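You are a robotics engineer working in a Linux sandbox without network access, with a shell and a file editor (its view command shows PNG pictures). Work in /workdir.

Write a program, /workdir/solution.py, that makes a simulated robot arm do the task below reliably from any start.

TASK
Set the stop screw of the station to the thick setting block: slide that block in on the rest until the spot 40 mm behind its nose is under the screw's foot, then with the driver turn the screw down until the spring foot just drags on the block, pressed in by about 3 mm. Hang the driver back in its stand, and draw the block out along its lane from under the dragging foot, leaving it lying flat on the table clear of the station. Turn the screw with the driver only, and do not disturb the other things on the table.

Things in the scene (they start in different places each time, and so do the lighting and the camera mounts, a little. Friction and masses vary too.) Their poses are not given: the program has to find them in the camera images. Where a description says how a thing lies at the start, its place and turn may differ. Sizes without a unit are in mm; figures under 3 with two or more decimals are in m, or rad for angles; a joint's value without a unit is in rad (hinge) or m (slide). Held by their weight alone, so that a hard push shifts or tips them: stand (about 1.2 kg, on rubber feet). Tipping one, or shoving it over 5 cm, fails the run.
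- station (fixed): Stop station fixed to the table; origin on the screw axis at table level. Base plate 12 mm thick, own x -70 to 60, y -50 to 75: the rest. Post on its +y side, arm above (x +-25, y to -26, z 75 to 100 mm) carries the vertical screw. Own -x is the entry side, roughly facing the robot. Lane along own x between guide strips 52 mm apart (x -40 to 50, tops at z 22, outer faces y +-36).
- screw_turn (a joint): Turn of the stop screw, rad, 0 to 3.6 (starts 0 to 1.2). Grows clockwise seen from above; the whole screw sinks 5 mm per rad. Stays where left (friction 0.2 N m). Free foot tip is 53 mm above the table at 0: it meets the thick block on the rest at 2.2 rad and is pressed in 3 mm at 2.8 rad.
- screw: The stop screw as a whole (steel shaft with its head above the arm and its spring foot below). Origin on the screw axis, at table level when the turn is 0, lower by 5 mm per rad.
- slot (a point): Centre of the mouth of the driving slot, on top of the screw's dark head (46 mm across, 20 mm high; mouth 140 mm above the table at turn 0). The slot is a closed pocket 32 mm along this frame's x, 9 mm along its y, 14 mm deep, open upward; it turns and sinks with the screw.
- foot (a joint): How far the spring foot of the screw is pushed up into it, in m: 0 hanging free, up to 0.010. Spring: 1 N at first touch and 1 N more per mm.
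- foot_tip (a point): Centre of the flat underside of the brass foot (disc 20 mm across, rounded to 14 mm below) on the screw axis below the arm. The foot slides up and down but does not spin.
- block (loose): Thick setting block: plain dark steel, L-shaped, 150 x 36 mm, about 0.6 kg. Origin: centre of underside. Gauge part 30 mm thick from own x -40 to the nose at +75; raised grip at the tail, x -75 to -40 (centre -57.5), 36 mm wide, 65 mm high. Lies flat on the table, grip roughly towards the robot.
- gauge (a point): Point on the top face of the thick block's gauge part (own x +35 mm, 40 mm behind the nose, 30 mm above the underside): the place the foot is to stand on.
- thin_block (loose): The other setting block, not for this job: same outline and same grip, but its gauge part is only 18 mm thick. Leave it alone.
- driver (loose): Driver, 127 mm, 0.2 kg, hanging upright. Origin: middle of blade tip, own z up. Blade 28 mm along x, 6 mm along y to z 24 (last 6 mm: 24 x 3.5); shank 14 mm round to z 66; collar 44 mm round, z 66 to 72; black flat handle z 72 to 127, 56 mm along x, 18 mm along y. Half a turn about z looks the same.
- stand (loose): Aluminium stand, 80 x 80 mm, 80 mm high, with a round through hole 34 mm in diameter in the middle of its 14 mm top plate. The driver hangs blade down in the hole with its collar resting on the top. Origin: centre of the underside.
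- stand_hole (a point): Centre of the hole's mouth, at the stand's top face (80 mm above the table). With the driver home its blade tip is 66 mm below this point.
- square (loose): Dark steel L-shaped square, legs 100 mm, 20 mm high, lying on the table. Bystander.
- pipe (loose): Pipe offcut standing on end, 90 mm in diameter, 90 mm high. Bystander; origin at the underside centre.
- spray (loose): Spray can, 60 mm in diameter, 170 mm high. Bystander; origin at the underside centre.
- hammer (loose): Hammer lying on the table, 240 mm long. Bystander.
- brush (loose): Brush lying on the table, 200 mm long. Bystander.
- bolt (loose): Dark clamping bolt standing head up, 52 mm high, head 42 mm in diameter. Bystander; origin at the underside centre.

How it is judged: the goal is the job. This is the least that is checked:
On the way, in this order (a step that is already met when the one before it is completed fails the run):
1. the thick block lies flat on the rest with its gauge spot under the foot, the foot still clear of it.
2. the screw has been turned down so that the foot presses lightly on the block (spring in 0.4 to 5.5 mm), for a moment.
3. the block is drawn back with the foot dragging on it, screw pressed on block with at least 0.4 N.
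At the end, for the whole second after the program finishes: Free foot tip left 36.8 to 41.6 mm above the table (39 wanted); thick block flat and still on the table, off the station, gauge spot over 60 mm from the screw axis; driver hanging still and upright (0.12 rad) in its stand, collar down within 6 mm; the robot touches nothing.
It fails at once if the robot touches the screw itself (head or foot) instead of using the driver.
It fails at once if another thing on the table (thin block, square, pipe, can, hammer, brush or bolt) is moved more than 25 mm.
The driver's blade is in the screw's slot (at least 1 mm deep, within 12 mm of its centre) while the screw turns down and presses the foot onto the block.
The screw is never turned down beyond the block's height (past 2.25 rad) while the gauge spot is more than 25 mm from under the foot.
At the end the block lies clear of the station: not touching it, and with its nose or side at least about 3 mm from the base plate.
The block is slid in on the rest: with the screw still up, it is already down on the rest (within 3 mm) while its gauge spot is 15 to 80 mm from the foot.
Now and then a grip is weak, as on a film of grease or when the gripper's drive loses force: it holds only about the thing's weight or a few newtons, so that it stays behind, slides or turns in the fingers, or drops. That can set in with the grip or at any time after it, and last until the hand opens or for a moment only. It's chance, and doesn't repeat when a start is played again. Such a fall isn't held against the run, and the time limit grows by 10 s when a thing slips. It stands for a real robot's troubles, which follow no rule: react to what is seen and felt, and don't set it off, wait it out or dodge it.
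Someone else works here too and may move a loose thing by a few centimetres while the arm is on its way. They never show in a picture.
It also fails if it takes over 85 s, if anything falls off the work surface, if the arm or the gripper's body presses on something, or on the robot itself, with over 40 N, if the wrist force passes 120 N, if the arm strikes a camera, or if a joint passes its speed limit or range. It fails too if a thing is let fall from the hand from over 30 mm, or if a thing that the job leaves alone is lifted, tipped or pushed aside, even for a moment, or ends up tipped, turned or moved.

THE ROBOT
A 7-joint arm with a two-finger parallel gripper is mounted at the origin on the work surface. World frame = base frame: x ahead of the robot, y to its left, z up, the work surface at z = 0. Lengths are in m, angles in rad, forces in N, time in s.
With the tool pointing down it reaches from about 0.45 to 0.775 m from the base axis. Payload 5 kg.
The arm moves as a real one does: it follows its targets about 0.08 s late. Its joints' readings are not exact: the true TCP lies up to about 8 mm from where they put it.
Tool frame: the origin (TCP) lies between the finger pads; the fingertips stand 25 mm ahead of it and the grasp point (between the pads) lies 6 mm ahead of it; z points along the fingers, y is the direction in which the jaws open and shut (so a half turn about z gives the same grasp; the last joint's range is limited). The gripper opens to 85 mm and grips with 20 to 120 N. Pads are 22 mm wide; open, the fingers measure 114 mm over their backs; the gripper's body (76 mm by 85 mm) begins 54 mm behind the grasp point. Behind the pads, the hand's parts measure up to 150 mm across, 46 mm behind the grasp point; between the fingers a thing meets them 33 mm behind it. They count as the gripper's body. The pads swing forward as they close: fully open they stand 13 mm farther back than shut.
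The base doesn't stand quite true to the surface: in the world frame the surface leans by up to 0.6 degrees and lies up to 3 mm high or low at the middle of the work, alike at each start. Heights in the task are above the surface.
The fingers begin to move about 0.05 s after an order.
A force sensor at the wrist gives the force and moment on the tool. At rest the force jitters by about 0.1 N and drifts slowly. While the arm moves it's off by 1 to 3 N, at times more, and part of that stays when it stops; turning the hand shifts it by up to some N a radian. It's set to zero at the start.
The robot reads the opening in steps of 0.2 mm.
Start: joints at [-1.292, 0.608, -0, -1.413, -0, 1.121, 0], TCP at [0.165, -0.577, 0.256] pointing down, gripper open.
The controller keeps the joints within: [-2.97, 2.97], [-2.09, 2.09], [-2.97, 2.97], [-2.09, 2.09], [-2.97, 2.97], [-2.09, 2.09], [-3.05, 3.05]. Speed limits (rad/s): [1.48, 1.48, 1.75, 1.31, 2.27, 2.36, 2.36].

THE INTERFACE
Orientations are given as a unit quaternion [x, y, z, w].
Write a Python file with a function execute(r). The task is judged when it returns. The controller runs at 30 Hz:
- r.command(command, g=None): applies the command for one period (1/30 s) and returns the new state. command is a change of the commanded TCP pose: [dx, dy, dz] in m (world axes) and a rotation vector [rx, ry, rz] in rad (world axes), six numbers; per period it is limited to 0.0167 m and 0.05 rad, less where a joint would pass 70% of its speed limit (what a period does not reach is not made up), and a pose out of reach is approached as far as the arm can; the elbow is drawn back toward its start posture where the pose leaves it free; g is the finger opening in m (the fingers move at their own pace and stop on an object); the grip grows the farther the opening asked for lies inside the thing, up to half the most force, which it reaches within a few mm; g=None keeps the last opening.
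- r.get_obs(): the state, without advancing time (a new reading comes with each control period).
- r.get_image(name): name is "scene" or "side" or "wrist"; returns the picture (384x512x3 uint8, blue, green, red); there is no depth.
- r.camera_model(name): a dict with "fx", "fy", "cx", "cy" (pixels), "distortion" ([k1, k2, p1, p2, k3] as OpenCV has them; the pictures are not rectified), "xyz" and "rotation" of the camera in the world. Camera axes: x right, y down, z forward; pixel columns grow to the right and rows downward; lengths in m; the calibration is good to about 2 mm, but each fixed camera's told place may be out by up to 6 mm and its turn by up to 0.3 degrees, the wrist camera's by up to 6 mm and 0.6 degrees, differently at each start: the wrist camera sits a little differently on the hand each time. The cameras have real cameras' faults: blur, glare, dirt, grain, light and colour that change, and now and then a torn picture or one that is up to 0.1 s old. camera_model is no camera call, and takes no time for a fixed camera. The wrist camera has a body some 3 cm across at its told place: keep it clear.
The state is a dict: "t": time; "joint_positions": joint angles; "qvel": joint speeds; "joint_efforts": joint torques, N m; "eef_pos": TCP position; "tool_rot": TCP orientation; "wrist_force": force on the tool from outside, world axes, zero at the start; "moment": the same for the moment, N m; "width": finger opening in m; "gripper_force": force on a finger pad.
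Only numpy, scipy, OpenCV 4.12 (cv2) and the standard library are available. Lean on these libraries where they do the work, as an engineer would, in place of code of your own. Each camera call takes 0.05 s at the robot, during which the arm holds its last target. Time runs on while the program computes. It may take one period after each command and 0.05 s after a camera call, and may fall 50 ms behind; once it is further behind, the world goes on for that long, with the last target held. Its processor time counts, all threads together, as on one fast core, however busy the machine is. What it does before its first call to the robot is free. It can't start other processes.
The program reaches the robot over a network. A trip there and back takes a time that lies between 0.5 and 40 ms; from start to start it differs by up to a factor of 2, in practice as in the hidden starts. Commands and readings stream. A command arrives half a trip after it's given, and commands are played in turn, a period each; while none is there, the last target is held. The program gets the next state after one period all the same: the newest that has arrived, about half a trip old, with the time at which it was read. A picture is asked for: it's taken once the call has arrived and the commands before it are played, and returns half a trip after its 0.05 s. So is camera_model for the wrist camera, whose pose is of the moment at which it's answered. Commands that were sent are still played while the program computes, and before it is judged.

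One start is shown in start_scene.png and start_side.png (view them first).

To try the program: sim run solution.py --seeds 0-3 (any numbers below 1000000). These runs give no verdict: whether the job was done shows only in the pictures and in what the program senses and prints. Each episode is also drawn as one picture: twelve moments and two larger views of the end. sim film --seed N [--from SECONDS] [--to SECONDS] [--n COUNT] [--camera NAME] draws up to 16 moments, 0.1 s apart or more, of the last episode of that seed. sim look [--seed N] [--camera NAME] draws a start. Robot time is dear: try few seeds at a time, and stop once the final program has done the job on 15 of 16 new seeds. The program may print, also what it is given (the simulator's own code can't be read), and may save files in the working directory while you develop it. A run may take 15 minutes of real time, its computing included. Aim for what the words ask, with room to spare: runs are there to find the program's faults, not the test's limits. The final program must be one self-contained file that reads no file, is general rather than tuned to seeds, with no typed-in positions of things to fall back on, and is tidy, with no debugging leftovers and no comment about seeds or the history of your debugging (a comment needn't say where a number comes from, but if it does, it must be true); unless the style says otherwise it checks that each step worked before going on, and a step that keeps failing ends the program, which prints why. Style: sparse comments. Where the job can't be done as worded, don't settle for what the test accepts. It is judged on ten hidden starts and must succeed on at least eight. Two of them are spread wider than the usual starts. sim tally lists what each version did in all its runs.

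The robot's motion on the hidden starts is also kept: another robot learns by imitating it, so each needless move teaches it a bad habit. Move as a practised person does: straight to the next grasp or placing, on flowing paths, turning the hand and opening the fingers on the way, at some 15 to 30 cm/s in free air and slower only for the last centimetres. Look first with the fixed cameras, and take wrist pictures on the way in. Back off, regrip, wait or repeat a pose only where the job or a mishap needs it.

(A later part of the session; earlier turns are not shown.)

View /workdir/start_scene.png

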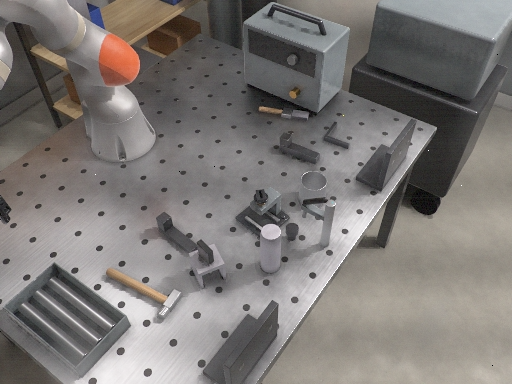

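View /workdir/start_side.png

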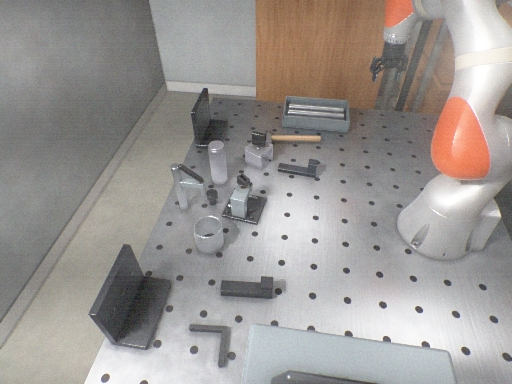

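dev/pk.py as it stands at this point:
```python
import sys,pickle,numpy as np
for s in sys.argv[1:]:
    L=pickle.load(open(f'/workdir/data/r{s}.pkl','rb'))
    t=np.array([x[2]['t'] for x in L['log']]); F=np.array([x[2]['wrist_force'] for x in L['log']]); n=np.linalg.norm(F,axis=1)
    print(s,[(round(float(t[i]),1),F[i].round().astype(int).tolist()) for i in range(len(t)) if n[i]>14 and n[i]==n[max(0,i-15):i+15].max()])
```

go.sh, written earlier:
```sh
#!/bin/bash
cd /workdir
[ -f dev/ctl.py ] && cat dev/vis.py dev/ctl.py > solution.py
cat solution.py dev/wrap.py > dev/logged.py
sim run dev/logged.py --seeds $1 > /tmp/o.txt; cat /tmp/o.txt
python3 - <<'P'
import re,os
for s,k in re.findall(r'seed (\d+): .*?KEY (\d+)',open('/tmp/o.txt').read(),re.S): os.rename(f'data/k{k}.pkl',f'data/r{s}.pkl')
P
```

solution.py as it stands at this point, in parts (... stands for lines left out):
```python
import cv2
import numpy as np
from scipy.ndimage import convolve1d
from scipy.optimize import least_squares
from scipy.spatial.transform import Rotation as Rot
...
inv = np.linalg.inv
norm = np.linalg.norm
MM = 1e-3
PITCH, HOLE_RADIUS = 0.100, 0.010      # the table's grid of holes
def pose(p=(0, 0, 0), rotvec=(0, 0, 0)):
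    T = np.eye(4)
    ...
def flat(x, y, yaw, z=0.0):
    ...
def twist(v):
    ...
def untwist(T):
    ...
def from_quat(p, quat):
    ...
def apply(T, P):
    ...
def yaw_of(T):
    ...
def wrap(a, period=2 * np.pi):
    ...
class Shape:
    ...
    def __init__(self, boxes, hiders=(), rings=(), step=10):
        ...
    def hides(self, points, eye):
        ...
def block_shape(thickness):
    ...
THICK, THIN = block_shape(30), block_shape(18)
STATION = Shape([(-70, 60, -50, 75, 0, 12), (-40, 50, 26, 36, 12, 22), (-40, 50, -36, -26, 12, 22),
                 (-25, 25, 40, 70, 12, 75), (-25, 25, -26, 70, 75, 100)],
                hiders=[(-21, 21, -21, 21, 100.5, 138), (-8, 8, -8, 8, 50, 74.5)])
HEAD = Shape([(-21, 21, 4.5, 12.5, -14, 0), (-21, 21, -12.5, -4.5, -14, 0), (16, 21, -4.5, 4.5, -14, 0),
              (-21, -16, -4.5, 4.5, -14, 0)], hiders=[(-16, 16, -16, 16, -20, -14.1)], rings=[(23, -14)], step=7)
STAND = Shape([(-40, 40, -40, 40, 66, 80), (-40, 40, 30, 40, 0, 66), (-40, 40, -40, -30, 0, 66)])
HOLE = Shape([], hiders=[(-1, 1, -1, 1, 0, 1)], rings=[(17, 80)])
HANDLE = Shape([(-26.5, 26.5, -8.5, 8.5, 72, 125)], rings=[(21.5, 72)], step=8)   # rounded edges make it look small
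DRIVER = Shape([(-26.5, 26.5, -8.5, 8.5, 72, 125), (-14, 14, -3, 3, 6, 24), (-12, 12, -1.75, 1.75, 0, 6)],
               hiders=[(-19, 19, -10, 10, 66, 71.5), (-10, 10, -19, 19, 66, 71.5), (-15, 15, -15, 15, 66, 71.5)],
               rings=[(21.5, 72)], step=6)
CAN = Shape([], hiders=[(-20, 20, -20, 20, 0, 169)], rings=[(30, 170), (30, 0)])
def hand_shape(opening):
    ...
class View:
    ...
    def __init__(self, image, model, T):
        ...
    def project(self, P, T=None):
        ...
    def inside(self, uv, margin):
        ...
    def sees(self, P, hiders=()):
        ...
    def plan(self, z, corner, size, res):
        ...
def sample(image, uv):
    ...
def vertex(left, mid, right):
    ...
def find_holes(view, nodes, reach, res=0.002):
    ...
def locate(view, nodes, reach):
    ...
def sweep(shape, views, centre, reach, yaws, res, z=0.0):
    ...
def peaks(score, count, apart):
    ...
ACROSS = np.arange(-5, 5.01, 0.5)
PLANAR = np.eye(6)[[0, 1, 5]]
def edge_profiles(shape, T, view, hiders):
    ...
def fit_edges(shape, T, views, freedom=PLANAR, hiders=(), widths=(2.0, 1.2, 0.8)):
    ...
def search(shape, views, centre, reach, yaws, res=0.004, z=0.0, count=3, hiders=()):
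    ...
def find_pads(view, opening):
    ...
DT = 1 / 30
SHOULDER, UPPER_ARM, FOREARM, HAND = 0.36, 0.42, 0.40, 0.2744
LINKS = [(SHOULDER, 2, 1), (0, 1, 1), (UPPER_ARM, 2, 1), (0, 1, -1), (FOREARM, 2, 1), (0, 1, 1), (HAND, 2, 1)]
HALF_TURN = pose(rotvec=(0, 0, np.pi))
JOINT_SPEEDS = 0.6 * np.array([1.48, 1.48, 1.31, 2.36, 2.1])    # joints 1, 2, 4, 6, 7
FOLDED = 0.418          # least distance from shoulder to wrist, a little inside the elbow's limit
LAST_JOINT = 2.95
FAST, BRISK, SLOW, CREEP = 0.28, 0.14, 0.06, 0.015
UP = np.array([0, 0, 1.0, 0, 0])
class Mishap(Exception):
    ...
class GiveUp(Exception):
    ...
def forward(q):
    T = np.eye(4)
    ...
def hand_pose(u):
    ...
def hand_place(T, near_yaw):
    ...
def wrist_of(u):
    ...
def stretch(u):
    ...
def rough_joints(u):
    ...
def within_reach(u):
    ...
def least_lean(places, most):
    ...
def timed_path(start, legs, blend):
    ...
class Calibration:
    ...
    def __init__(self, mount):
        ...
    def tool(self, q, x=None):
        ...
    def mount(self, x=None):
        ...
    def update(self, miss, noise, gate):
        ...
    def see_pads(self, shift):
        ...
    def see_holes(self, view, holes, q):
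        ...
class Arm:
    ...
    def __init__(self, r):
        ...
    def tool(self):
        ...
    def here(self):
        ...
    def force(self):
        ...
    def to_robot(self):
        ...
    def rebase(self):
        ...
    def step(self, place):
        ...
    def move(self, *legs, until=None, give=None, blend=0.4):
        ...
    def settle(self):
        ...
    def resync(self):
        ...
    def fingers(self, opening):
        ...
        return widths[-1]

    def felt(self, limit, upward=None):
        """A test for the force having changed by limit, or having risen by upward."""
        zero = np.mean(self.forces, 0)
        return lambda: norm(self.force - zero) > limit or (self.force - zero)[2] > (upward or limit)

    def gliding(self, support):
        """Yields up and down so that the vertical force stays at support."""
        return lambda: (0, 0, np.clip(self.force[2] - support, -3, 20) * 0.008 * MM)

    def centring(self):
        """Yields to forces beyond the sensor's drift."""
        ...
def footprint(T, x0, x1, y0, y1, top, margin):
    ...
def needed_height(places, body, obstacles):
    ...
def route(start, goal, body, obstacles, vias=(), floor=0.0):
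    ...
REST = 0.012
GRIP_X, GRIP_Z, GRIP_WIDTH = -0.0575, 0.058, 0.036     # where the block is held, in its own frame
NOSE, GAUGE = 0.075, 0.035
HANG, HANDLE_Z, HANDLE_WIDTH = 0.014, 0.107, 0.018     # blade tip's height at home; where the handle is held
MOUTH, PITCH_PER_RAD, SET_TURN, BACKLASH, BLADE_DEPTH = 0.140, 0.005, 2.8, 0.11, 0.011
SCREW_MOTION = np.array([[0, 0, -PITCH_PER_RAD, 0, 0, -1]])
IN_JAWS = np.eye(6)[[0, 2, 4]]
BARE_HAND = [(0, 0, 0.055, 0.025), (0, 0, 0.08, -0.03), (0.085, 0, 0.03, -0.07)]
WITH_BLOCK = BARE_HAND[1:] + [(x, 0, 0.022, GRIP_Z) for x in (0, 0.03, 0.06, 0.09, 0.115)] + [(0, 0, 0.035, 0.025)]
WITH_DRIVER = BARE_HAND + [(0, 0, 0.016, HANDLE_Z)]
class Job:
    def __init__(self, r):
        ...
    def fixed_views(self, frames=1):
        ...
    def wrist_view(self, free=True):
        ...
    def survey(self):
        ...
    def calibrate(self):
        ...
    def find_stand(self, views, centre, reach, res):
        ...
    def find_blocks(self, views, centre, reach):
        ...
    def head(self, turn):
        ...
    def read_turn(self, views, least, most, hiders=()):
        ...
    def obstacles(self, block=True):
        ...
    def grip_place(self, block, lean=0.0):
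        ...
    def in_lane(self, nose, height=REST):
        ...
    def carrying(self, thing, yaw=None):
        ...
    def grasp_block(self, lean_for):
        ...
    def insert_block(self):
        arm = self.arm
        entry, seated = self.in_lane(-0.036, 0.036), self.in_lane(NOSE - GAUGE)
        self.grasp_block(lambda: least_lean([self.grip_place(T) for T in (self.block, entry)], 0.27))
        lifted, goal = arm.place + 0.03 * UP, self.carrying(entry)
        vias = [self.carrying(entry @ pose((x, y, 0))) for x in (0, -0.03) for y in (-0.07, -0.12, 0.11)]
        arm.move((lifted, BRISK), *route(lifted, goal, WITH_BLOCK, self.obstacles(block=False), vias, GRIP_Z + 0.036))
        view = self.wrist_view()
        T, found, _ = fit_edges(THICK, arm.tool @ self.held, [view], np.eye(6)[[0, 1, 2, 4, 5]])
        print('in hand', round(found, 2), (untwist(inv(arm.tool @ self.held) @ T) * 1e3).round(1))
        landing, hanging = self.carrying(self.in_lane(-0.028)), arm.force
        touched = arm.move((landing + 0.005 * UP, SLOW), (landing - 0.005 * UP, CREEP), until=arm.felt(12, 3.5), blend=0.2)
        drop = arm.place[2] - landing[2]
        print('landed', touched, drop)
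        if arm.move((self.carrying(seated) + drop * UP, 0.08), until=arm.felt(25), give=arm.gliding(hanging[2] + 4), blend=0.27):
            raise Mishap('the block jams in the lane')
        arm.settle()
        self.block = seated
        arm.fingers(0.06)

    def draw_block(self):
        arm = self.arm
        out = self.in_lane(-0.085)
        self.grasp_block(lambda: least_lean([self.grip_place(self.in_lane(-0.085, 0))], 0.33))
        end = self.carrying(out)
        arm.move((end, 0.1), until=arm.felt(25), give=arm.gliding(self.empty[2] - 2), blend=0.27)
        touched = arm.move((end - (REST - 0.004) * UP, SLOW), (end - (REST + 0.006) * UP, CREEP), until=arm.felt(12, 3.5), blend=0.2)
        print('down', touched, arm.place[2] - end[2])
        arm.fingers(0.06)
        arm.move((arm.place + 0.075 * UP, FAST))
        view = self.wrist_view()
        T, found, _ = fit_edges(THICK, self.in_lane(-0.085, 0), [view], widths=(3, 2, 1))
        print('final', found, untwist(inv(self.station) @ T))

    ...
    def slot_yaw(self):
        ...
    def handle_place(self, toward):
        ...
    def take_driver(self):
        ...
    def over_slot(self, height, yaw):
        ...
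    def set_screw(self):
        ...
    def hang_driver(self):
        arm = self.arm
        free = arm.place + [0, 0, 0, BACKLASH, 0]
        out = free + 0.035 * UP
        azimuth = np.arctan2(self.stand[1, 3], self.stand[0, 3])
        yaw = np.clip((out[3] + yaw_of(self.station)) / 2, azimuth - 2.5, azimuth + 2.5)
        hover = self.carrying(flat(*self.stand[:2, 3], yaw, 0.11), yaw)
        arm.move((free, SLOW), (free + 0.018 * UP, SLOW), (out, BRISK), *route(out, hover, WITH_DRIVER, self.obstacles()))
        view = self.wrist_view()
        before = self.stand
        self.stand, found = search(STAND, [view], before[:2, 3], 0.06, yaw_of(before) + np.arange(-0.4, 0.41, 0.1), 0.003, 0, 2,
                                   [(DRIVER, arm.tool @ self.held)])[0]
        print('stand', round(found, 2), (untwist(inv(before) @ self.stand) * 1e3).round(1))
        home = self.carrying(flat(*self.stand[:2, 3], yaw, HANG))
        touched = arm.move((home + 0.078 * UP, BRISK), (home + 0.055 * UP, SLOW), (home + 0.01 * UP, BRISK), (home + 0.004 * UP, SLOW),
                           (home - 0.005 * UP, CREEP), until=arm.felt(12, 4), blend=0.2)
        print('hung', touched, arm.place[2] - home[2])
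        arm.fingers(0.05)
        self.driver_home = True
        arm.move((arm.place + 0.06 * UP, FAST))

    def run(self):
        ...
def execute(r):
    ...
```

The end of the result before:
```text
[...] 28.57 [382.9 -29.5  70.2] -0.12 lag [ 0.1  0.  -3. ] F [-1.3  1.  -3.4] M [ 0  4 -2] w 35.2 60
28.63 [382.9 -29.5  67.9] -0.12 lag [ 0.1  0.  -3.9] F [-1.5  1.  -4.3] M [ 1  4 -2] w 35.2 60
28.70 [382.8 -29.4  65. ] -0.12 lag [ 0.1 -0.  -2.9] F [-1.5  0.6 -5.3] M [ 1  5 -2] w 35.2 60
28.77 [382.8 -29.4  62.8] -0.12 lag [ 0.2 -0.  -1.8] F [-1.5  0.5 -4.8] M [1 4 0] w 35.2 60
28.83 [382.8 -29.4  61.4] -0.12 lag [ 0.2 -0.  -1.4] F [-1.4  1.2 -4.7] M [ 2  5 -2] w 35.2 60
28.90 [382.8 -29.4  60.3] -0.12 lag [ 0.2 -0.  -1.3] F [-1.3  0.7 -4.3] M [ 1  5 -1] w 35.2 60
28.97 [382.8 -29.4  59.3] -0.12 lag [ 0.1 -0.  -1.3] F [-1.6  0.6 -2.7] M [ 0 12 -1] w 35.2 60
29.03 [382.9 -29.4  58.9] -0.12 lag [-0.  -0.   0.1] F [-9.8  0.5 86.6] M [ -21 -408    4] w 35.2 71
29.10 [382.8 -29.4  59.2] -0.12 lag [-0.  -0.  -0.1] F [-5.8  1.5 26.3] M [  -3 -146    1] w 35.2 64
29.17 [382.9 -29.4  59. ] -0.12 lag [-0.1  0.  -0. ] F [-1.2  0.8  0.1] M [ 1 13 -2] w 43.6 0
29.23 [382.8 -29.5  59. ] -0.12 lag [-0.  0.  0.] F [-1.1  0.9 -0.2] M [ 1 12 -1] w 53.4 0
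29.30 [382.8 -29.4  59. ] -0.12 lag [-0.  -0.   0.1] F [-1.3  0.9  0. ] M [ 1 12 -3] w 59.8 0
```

```bash
cd /workdir/dev; python3 - <<'E'
s=open('ctl.py').read()
s=s.replace('''    def gliding(''','''    def touch_down(self, *legs):
        """Follows the legs and feels its way over the last bit. Returns how far above their end contact came."""
        end = legs[-1][0]
        legs = [*legs[:-1], (end + 4 * MM * UP, legs[-1][1]), (end + MM * UP, CREEP), (end - 2 * MM * UP, 0.005)]
        if not self.move(*legs, until=self.felt(10, 2.5), blend=0.2):
            return -np.inf
        return self.place[2] - end[2]

    def gliding(''')
s=s.replace('''        touched = arm.move((landing + 0.005 * UP, SLOW), (landing - 0.005 * UP, CREEP), until=arm.felt(12, 3.5), blend=0.2)
        drop = arm.place[2] - landing[2]
        print('landed', touched, drop)''','''        drop = arm.touch_down((landing, SLOW))
        print('landed', drop)
        if abs(drop) > .003: raise Mishap('landing')''')
s=s.replace('''        touched = arm.move((end - (REST - 0.004) * UP, SLOW), (end - (REST + 0.006) * UP, CREEP), until=arm.felt(12, 3.5), blend=0.2)
        print('down', touched, arm.place[2] - end[2])''','''        print('down', arm.touch_down((end - REST * UP, SLOW)))''')
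s=s.replace('''        touched = arm.move((home + 0.078 * UP, BRISK), (home + 0.055 * UP, SLOW), (home + 0.01 * UP, BRISK), (home + 0.004 * UP, SLOW),
                           (home - 0.005 * UP, CREEP), until=arm.felt(12, 4), blend=0.2)
        print('hung', touched, arm.place[2] - home[2])''','''        print('hung', arm.touch_down((home + 0.075 * UP, BRISK), (home + 0.055 * UP, SLOW), (home + 0.012 * UP, BRISK), (home, SLOW)))''')
open('ctl.py','w').write(s)
E
./go.sh 1-6 | grep -v ' == ' ; python3 pk.py 1 2 3 4 5 6
```

```text
seed 1: ran (26.09 s, 0.59 s of it while the program computed)
  peaks (forces smoothed over 0.04 s; joint_speed as a share of its limit): {'wrist_N': 11.37, 'joint_speed': 0.61}
  printed:
      0.5 stand 1.28 [ 0.648  -0.2885  0.      0.      0.      2.7686] [ 0.0001 -0.0003  0.014  -0.     -0.     -1.7405]
      0.8 blocks [np.float64(1.48), np.float64(1.16), np.float64(1.09)] [ 0.4345 -0.1696  0.      0.      0.      0.3244]
      0.8 survey 0.7311192134973525 0.6350393683153599
      0.8 pads [-0.0025 -0.004  -0.0015] 0.5779411211503285 21 0.21666559544189665
      3.1   pic 10 0.46 True [-0.1 -0.2 -0.  -0.7  0.6 -0.2]
      3.1 block 0.62 [-1.   0.2  0.   0.   0.   2. ]
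      4.5 grip 0.035237 59.68956649303436
      5.9   pic 10 0.48 True [ 0.2 -0.2 -0.  -0.9 -0.2 -0.2]
      5.9 in hand 0.76 [-3.   0.5 -6.7  0.1 35.1  8.8]
      6.8 landed 3.4618673141043055e-05
     10.5   pic 19 0.21 True [ 0.1 -0.3  0.2 -0.6 -0.3 -0. ]
     10.5 stand 1.26 [ 0.6485 -0.2879  0.      0.      0.      2.7751] [-0.0004 -0.0008  0.014  -0.     -0.     -1.778 ]
     11.9 grip 0.017367999999999998 58.443238735198975
     14.5   pic 28 0.19 True [ 0.3  0.3  0.1  0.6 -0.3 -0.2]
     14.5 in hand 0.74 [ -7.2  -0.4 -23.1  -0.   -5.1  -0. ]
     14.5 turn 0.6257804267465028 0.6675640339905792 0.6868569363332965 [-0.5  0.2  0.   0.   0.  20.1]
     15.6 insert False -0.01100000000000001
     18.0   pic 21 0.23 True [-0.1 -0.3 -0.1  0.3  0.1 -0.7]
     18.2 turned (np.float64(2.7642958294415374), np.float64(0.5867490794671718))
     18.2 turned (np.float64(2.7589073719718638), np.float64(0.6551874746457061))
     18.2 turned (np.float64(2.7777821828946), np.float64(0.5678353654851097))
     20.4   pic 21 0.3 True [-0.1 -0.2  0.1 -0.   0.3 -0.2]
     20.4 stand 0.62 [ 1.   0.1  0.   0.   0.  -8.6]
     22.0 hung 5.292829797526322e-06
     24.8   pic 21 0.44 True [-0.  -0.4 -0.1 -1.  -0.4  0.6]
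     24.8 block 0.32 [ 37.4 -13.2   0.    0.    0.   75.9]
     24.8 Stopped: the block is not seen from the hand
    KEY 1232923
seed 2: ran (27.86 s, 0.5 s of it while the program computed)
  peaks (forces smoothed over 0.04 s; joint_speed as a share of its limit): {'wrist_N': 9.93, 'joint_speed': 0.53}; upsets: ['block was moved 19 mm at 2.4 s']
  printed:
      0.5 stand 1.21 [0.5436 0.428  0.     0.     0.     0.4608] [-0.0004  0.0003  0.014   0.      0.      2.6366]
      0.7 blocks [np.float64(1.48), np.float64(1.17), np.float64(1.17)] [ 0.4956 -0.1966  0.      0.      0.     -0.2357]
      0.7 survey 0.630007684128563 0.45790624169871896
      0.8 pads [-0.0047  0.0008  0.    ] 0.5257309987577798 21 0.1734023065637431
      3.1   pic 13 0.58 True [-0.2 -0.6 -0.  -2.1  0.6 -0. ]
      3.1 block 0.64 [17.  -3.7  0.   0.   0.   2.9]
      4.5 grip 0.035237 60.08269429206848
      6.4   pic 8 0.34 True [ 0.   0.   0.1  0.7 -0.1 -0.6]
      6.4 in hand 0.64 [  0.3   0.3  -3.   -0.  -38.2   3.9]
      7.4 landed 6.267172764140572e-06
     10.8   pic 17 0.18 True [-0.3  0.4  0.2  1.5  0.8 -0.1]
     10.8 stand 1.2 [0.5433 0.4273 0.     0.     0.     0.4704] [ 0.0011 -0.0008  0.014   0.      0.      2.5955]
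     12.2 grip 0.017367999999999998 58.4148770570755
     16.0   pic 29 0.18 True [ 0.3  0.3  0.   0.6 -0.6 -0.2]
     16.0 in hand 0.67 [-2.4  0.5 -5.7 -0.  -3.6 -0. ]
     16.0 turn 0.39973785900140335 0.6463099334949581 0.7192682466399763 [ -0.3   0.6   0.    0.    0.  -20.3]
     17.1 insert False -0.01100000000000001
     19.7   pic 20 0.21 True [-0.5  0.2  0.2  0.4  0.6 -0.7]
     19.8 turned (np.float64(2.774727225593293), np.float64(0.6140009822482818))
     19.8 turned (np.float64(2.7777927143623202), np.float64(0.5777156152391951))
     19.9 turned (np.float64(2.720096135605543), np.float64(0.6305225872880604))
     22.3   pic 18 0.17 True [-0.4  0.1  0.2  0.3  0.7  0.1]
     22.3 stand 0.61 [-0.3  0.   0.   0.   0.  -0.6]
     23.9 hung 4.600402276344617e-06
     26.6   pic 14 0.36 True [-0.2  0.3  0.2  0.9  0.4  0. ]
     26.6 block 0.24 [ 10.7  48.9   0.    0.    0.  -16.7]
     26.6 Stopped: the block is not seen from the hand
    KEY 1249494
seed 3: ran (30.16 s, 0.51 s of it while the program computed)
  peaks (forces smoothed over 0.04 s; joint_speed as a share of its limit): {'wrist_N': 19.92, 'joint_speed': 0.51}; upsets: ['block was moved 25 mm at 1.8 s']
  printed:
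      0.5 stand 1.33 [ 0.5434 -0.2101  0.      0.      0.      2.9179] [-0.0004  0.0012  0.014  -0.     -0.     -1.9486]
      0.7 blocks [np.float64(1.41), np.float64(1.17), np.float64(1.08)] [ 0.5118 -0.3463  0.      0.      0.     -0.7465]
      0.7 survey 0.6715440727257876 0.9029946327815286
      0.8 pads [ 0.0003  0.     -0.0035] 0.6562517298549592 19 0.19839862932971317
      2.9   pic 11 0.35 True [-0.   0.1 -0.1  0.3  0.2  0. ]
      2.9 block 0.69 [-25.1   6.7   0.    0.    0.    1.1]
      4.4 grip 0.035237 60.67606329917908
      6.8   pic 5 0.15 True [ 0.7 -0.7 -0.2 -2.9 -2.3 -0.6]
      6.8 in hand 0.82 [ -0.5  -0.5  -4.4  -0.1 -53.3   5.3]
      7.7 landed 0.00027312136894996897
     11.0   pic 21 0.26 True [ 0.1 -0.  -0.  -0.1 -0.1 -0.2]
     11.0 stand 1.03 [ 0.5427 -0.2106  0.      0.      0.      1.3522] [-0.0016  0.0004  0.014   0.      0.     -0.4226]
     12.4 grip 0.017367999999999998 58.35596680641174
     14.8   pic 20 0.15 True [ 0.5  0.5  0.2  1.3 -0.9 -0.3]
     14.8 in hand 0.58 [-4.1  0.4 -9.1 -0.  48.1 -0. ]
     14.8 turn 0.9205401393957979 0.671760301617127 0.6951542770827126 [-0.7  0.4  0.   0.   0.  11.5]
     15.9 insert False -0.010999999999999982
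     18.1   pic 20 0.21 True [-0.1 -0.5  0.1 -1.2  0.3 -0.5]
     18.2 turned (np.float64(2.7436483105785667), np.float64(0.6488102334133337))
     18.2 turned (np.float64(2.790863685372863), np.float64(0.562196127462889))
     18.2 turned (np.float64(2.747060074128321), np.float64(0.6929398337007475))
     20.2   pic 20 0.21 True [-0.  -0.1  0.  -0.2  0.1 -0.5]
     20.2 stand 0.57 [-0.  -0.3  0.   0.   0.   1.3]
     21.7 hung 0.0003817502685863755
     24.1   pic 8 0.2 True [ 0.2 -0.3 -0.  -0.5 -0.3 -0.5]
     24.1 block 0.74 [ 0.1 -0.1  0.   0.   0.   8.4]
     25.5 grip 0.035237 59.06429886817932
     27.8 down 6.82198553297389e-05
     28.9   pic 10 0.18 True [-0.3 -0.1 -0.1  0.6  0.7  0.1]
     28.9 final 0.7576754827927892 [-0.1602 -0.      0.      0.      0.      0.0012]
    KEY 1248720
seed 4: ran (32.23 s, 0.66 s of it while the program computed)
  peaks (forces smoothed over 0.04 s; joint_speed as a share of its limit): {'wrist_N': 30.5, 'joint_speed': 0.57}
  printed:
      0.6 stand 1.5 [0.6001 0.344  0.     0.     0.     0.4616] [ 0.0014 -0.0011  0.014   0.      0.     -0.0205]
      0.8 blocks [np.float64(1.5), np.float64(1.22), np.float64(1.14)] [ 0.4965 -0.1688  0.      0.      0.     -0.4502]
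      0.8 survey 0.6432701063593839 0.2807666105232143
      0.8 pads [0.0008 0.     0.004 ] 0.6207301830208614 22 0.16316319951968372
      3.4   pic 11 0.26 True [ 0.1 -0.  -0.1 -0.1 -0.   0.2]
      3.4 block 0.69 [-0.4  0.1  0.   0.   0.   7.4]
      4.7 grip 0.035237 59.56714689731598
      6.1   pic 8 0.2 True [ 0.  -0.   0.1  0.3 -0.3 -1. ]
      6.1 in hand 0.77 [ -0.2  -0.1  -6.4  -0.  -61.1   0.6]
      7.0 landed 0.00017684849715342288
     10.6   pic 13 0.28 True [ 0.  -0.   0.2  0.1 -0.  -0.4]
     10.6 stand 0.91 [0.6017 0.3432 0.     0.     0.     0.4715] [ 0.0012  0.      0.014   0.      0.     -0.0422]
     12.0 grip 0.017367999999999998 58.33329498767853
     15.6   pic 27 0.15 True [ 0.3  0.2  0.1  0.4 -0.5 -0.2]
     15.6 in hand 0.64 [ -7.4  -0.8 -26.2  -0.   -2.8   0. ]
     15.6 turn 0.1950077758562485 0.5759207554854343 0.8177028469615784 [ -0.2   1.1   0.    0.    0.  -33.2]
     16.7 insert False -0.010999999999999982
     19.4   pic 20 0.34 True [-0.5 -0.3  0.  -0.8  0.2 -1.8]
     19.6 turned (np.float64(2.7542877572303834), np.float64(0.598885829231112))
     19.6 turned (np.float64(2.7203620202084444), np.float64(0.5711711051511955))
     19.6 turned (np.float64(2.840285798213021), np.float64(0.6366573012752544))
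     22.1   pic 21 0.2 True [-0.4 -0.2 -0.  -0.7  0.4  0.1]
     22.1 stand 0.48 [ 0.4  0.1  0.   0.   0.  15.7]
     23.3 hung 0.0037605194580580398
     26.1   pic 10 0.25 True [-0.5  0.6  0.2  2.1  0.8  0.2]
     26.1 block 0.65 [  0.   -0.1   0.    0.    0.  -10.9]
     27.5 grip 0.035237 59.23365533351898
     29.8 down 8.112060363595769e-05
     30.9   pic 15 0.47 True [-0.3  0.1 -0.1  0.7  0.4 -0.3]
     30.9 final 0.7335430561871251 [-0.1596  0.0007  0.      0.      0.      0.0034]
    KEY 1246291
seed 5: ran (33.19 s, 0.56 s of it while the program computed)
  peaks (forces smoothed over 0.04 s; joint_speed as a share of its limit): {'wrist_N': 12.89, 'joint_speed': 0.58}
  printed:
      0.5 stand 1.27 [ 0.5278 -0.2806  0.      0.      0.      2.7335] [-0.0002  0.0013  0.014   0.      0.     -0.2923]
      0.7 blocks [np.float64(1.38), np.float64(1.16), np.float64(1.07)] [0.4603 0.3601 0.     0.     0.     0.5875]
      0.7 survey 0.7614146802611874 0.4728285016653788
      0.8 pads [0.004  0.0013 0.0023] 0.6378305591993961 19 0.23680892424922861
      5.0   pic 11 0.34 True [-0.1 -0.4 -0.1 -1.5  0.7 -0.1]
      5.0 block 0.7 [ -0.8  -0.7   0.    0.    0.  -13.8]
      6.3 grip 0.035237 60.43516516685486
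      8.4   pic 5 0.36 True [-0.5  0.4 -0.2  0.9  1.5  0.5]
      8.4 in hand 0.77 [ -0.    0.1  -4.3  -0.1 -55.1   0.5]
      9.4 landed -0.00015979544664196377
     12.7   pic 15 0.22 True [-0.2  0.6 -0.   1.5  0.6 -0.9]
     12.7 stand 1.26 [ 0.5282 -0.2812  0.      0.      0.      2.757 ] [-0.0009  0.0005  0.014   0.      0.     -0.3731]
     14.1 grip 0.017367999999999998 58.629634380340576
     16.5   pic 25 0.25 True [-0.4  0.5  0.1  1.5  0.8 -0.1]
     16.5 in hand 0.72 [-2.6 -0.7 -9.8  0.  -3.3 -0. ]
     16.5 turn 0.39774878420147375 0.7689444498535782 0.7651141126470244 [0.5 0.1 0.  0.  0.  0.1]
     17.6 insert False -0.01100000000000001
     20.2   pic 18 0.28 True [ 1.6  0.1 -0.1 -0.6 -4.4 -1.9]
     20.3 turned (np.float64(2.7946344311192695), np.float64(0.6714180701456328))
     20.3 turned (np.float64(2.811386597104537), np.float64(0.664474550831301))
     20.4 turned (np.float64(2.77223159734733), np.float64(0.6689973024697753))
     23.0   pic 20 0.23 True [-0.1  0.1  0.   0.4 -0.   0.7]
     23.0 stand 0.67 [ 1.1 -0.5  0.   0.   0.  -3.4]
     24.6 hung 8.220922297451361e-05
     27.2   pic 12 0.29 True [-0.  -0.4 -0.2 -1.4  0.   0.5]
     27.2 block 0.58 [0.7 0.5 0.  0.  0.  5.6]
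     28.6 grip 0.035237 59.4474720954895
     30.8 down 0.00020895056831223696
     31.9   pic 11 0.45 True [-0.4 -0.2 -0.1 -0.   0.8  0.4]
     31.9 final 0.7694444051238492 [-0.1599 -0.      0.      0.      0.     -0.0009]
    KEY 1236517
seed 6: ran (27.42 s, 0.47 s of it while the program computed)
  peaks (forces smoothed over 0.04 s; joint_speed as a share of its limit): {'wrist_N': 8.36, 'joint_speed': 0.52}
  printed:
      0.5 stand 1.3 [0.6509 0.2685 0.     0.     0.     2.7079] [-0.002   0.0004  0.014  -0.     -0.     -2.3612]
      0.7 blocks [np.float64(1.39), np.float64(1.11), np.float64(1.11)] [ 0.6134  0.1785  0.      0.      0.     -0.6049]
      0.7 survey 0.6798540805950517 1.1260957190181387
      0.8 pads [-0.0003  0.0018 -0.0053] 0.6120811050206908 23 0.259591495127963
      4.7   pic 12 0.28 True [-0.2  0.1 -0.1  0.3  0.6 -0.6]
      4.7 block 0.68 [-1.3  0.6  0.   0.   0.   3.8]
      6.1 grip 0.035237 62.25026249885559
      8.0   pic 8 0.2 True [ 0.6  0.3 -0.1  1.4 -1.4 -0.2]
      8.0 in hand 0.73 [-1.9 -0.5 -5.5 -0.  -5.3  2.2]
      8.9 landed -1.973370864133406e-06
     12.2   pic 17 0.37 True [ 0.1  0.1  0.1  0.4  0.  -0.7]
     12.2 stand 1.07 [0.6506 0.2681 0.     0.     0.     1.118 ] [-0.0003 -0.0011  0.014   0.      0.     -0.7864]
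     13.6 grip 0.017367999999999998 58.30702185630798
     16.6   pic 17 0.16 True [-0.2 -0.1 -0.1 -0.2 -0.   0.8]
     16.6 in hand 0.63 [ -1.6  -0.  -11.3   0.   -5.4   0. ]
     16.6 turn 1.1346427825068561 0.43635438410730226 0.5121220543192883 [-1.2  0.3  0.   0.   0.  17.2]
     17.7 insert False -0.01100000000000001
     19.7   pic 18 0.22 True [-0.   0.4  0.1  0.9 -0.1 -1.2]
     19.8 turned (np.float64(2.779028915751419), np.float64(0.5500519755184872))
     19.8 turned (np.float64(2.7007006612997486), np.float64(0.26286766119789))
     19.8 turned (np.float64(2.8202268834040534), np.float64(0.6644713300736163))
     22.0   pic 16 0.24 True [-0.4  0.7  0.1  1.9  1.2 -0.1]
     22.0 stand 0.47 [ 0.3 -0.8  0.   0.   0.  27.5]
     23.6 hung 1.6407674014826124e-05
     26.1   pic 10 0.18 True [ 0.2 -0.1 -0.1 -0.5 -1.  -0.1]
     26.1 block 0.25 [ 9.  49.   0.   0.   0.  -6.2]
     26.1 Stopped: the block is not seen from the hand
    KEY 1231864
seed 1 drawn, picture: /workdir/pics/film_24_1.png
seed 2 drawn, picture: /workdir/pics/film_24_2.png
seed 3 drawn, picture: /workdir/pics/film_24_3.png
seed 4 drawn, picture: /workdir/pics/film_24_4.png
seed 5 drawn, picture: /workdir/pics/film_24_5.png
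seed 6 drawn, picture: /workdir/pics/film_24_6.png
6 run
1 [(4.4, [1, 4, 15])]
2 []
3 [(27.8, [-6, -1, 24])]
4 [(4.6, [1, -1, 15]), (23.3, [-5, -6, 37]), (29.8, [-2, -1, 23])]
5 [(30.8, [-2, -1, 17])]
6 []
```

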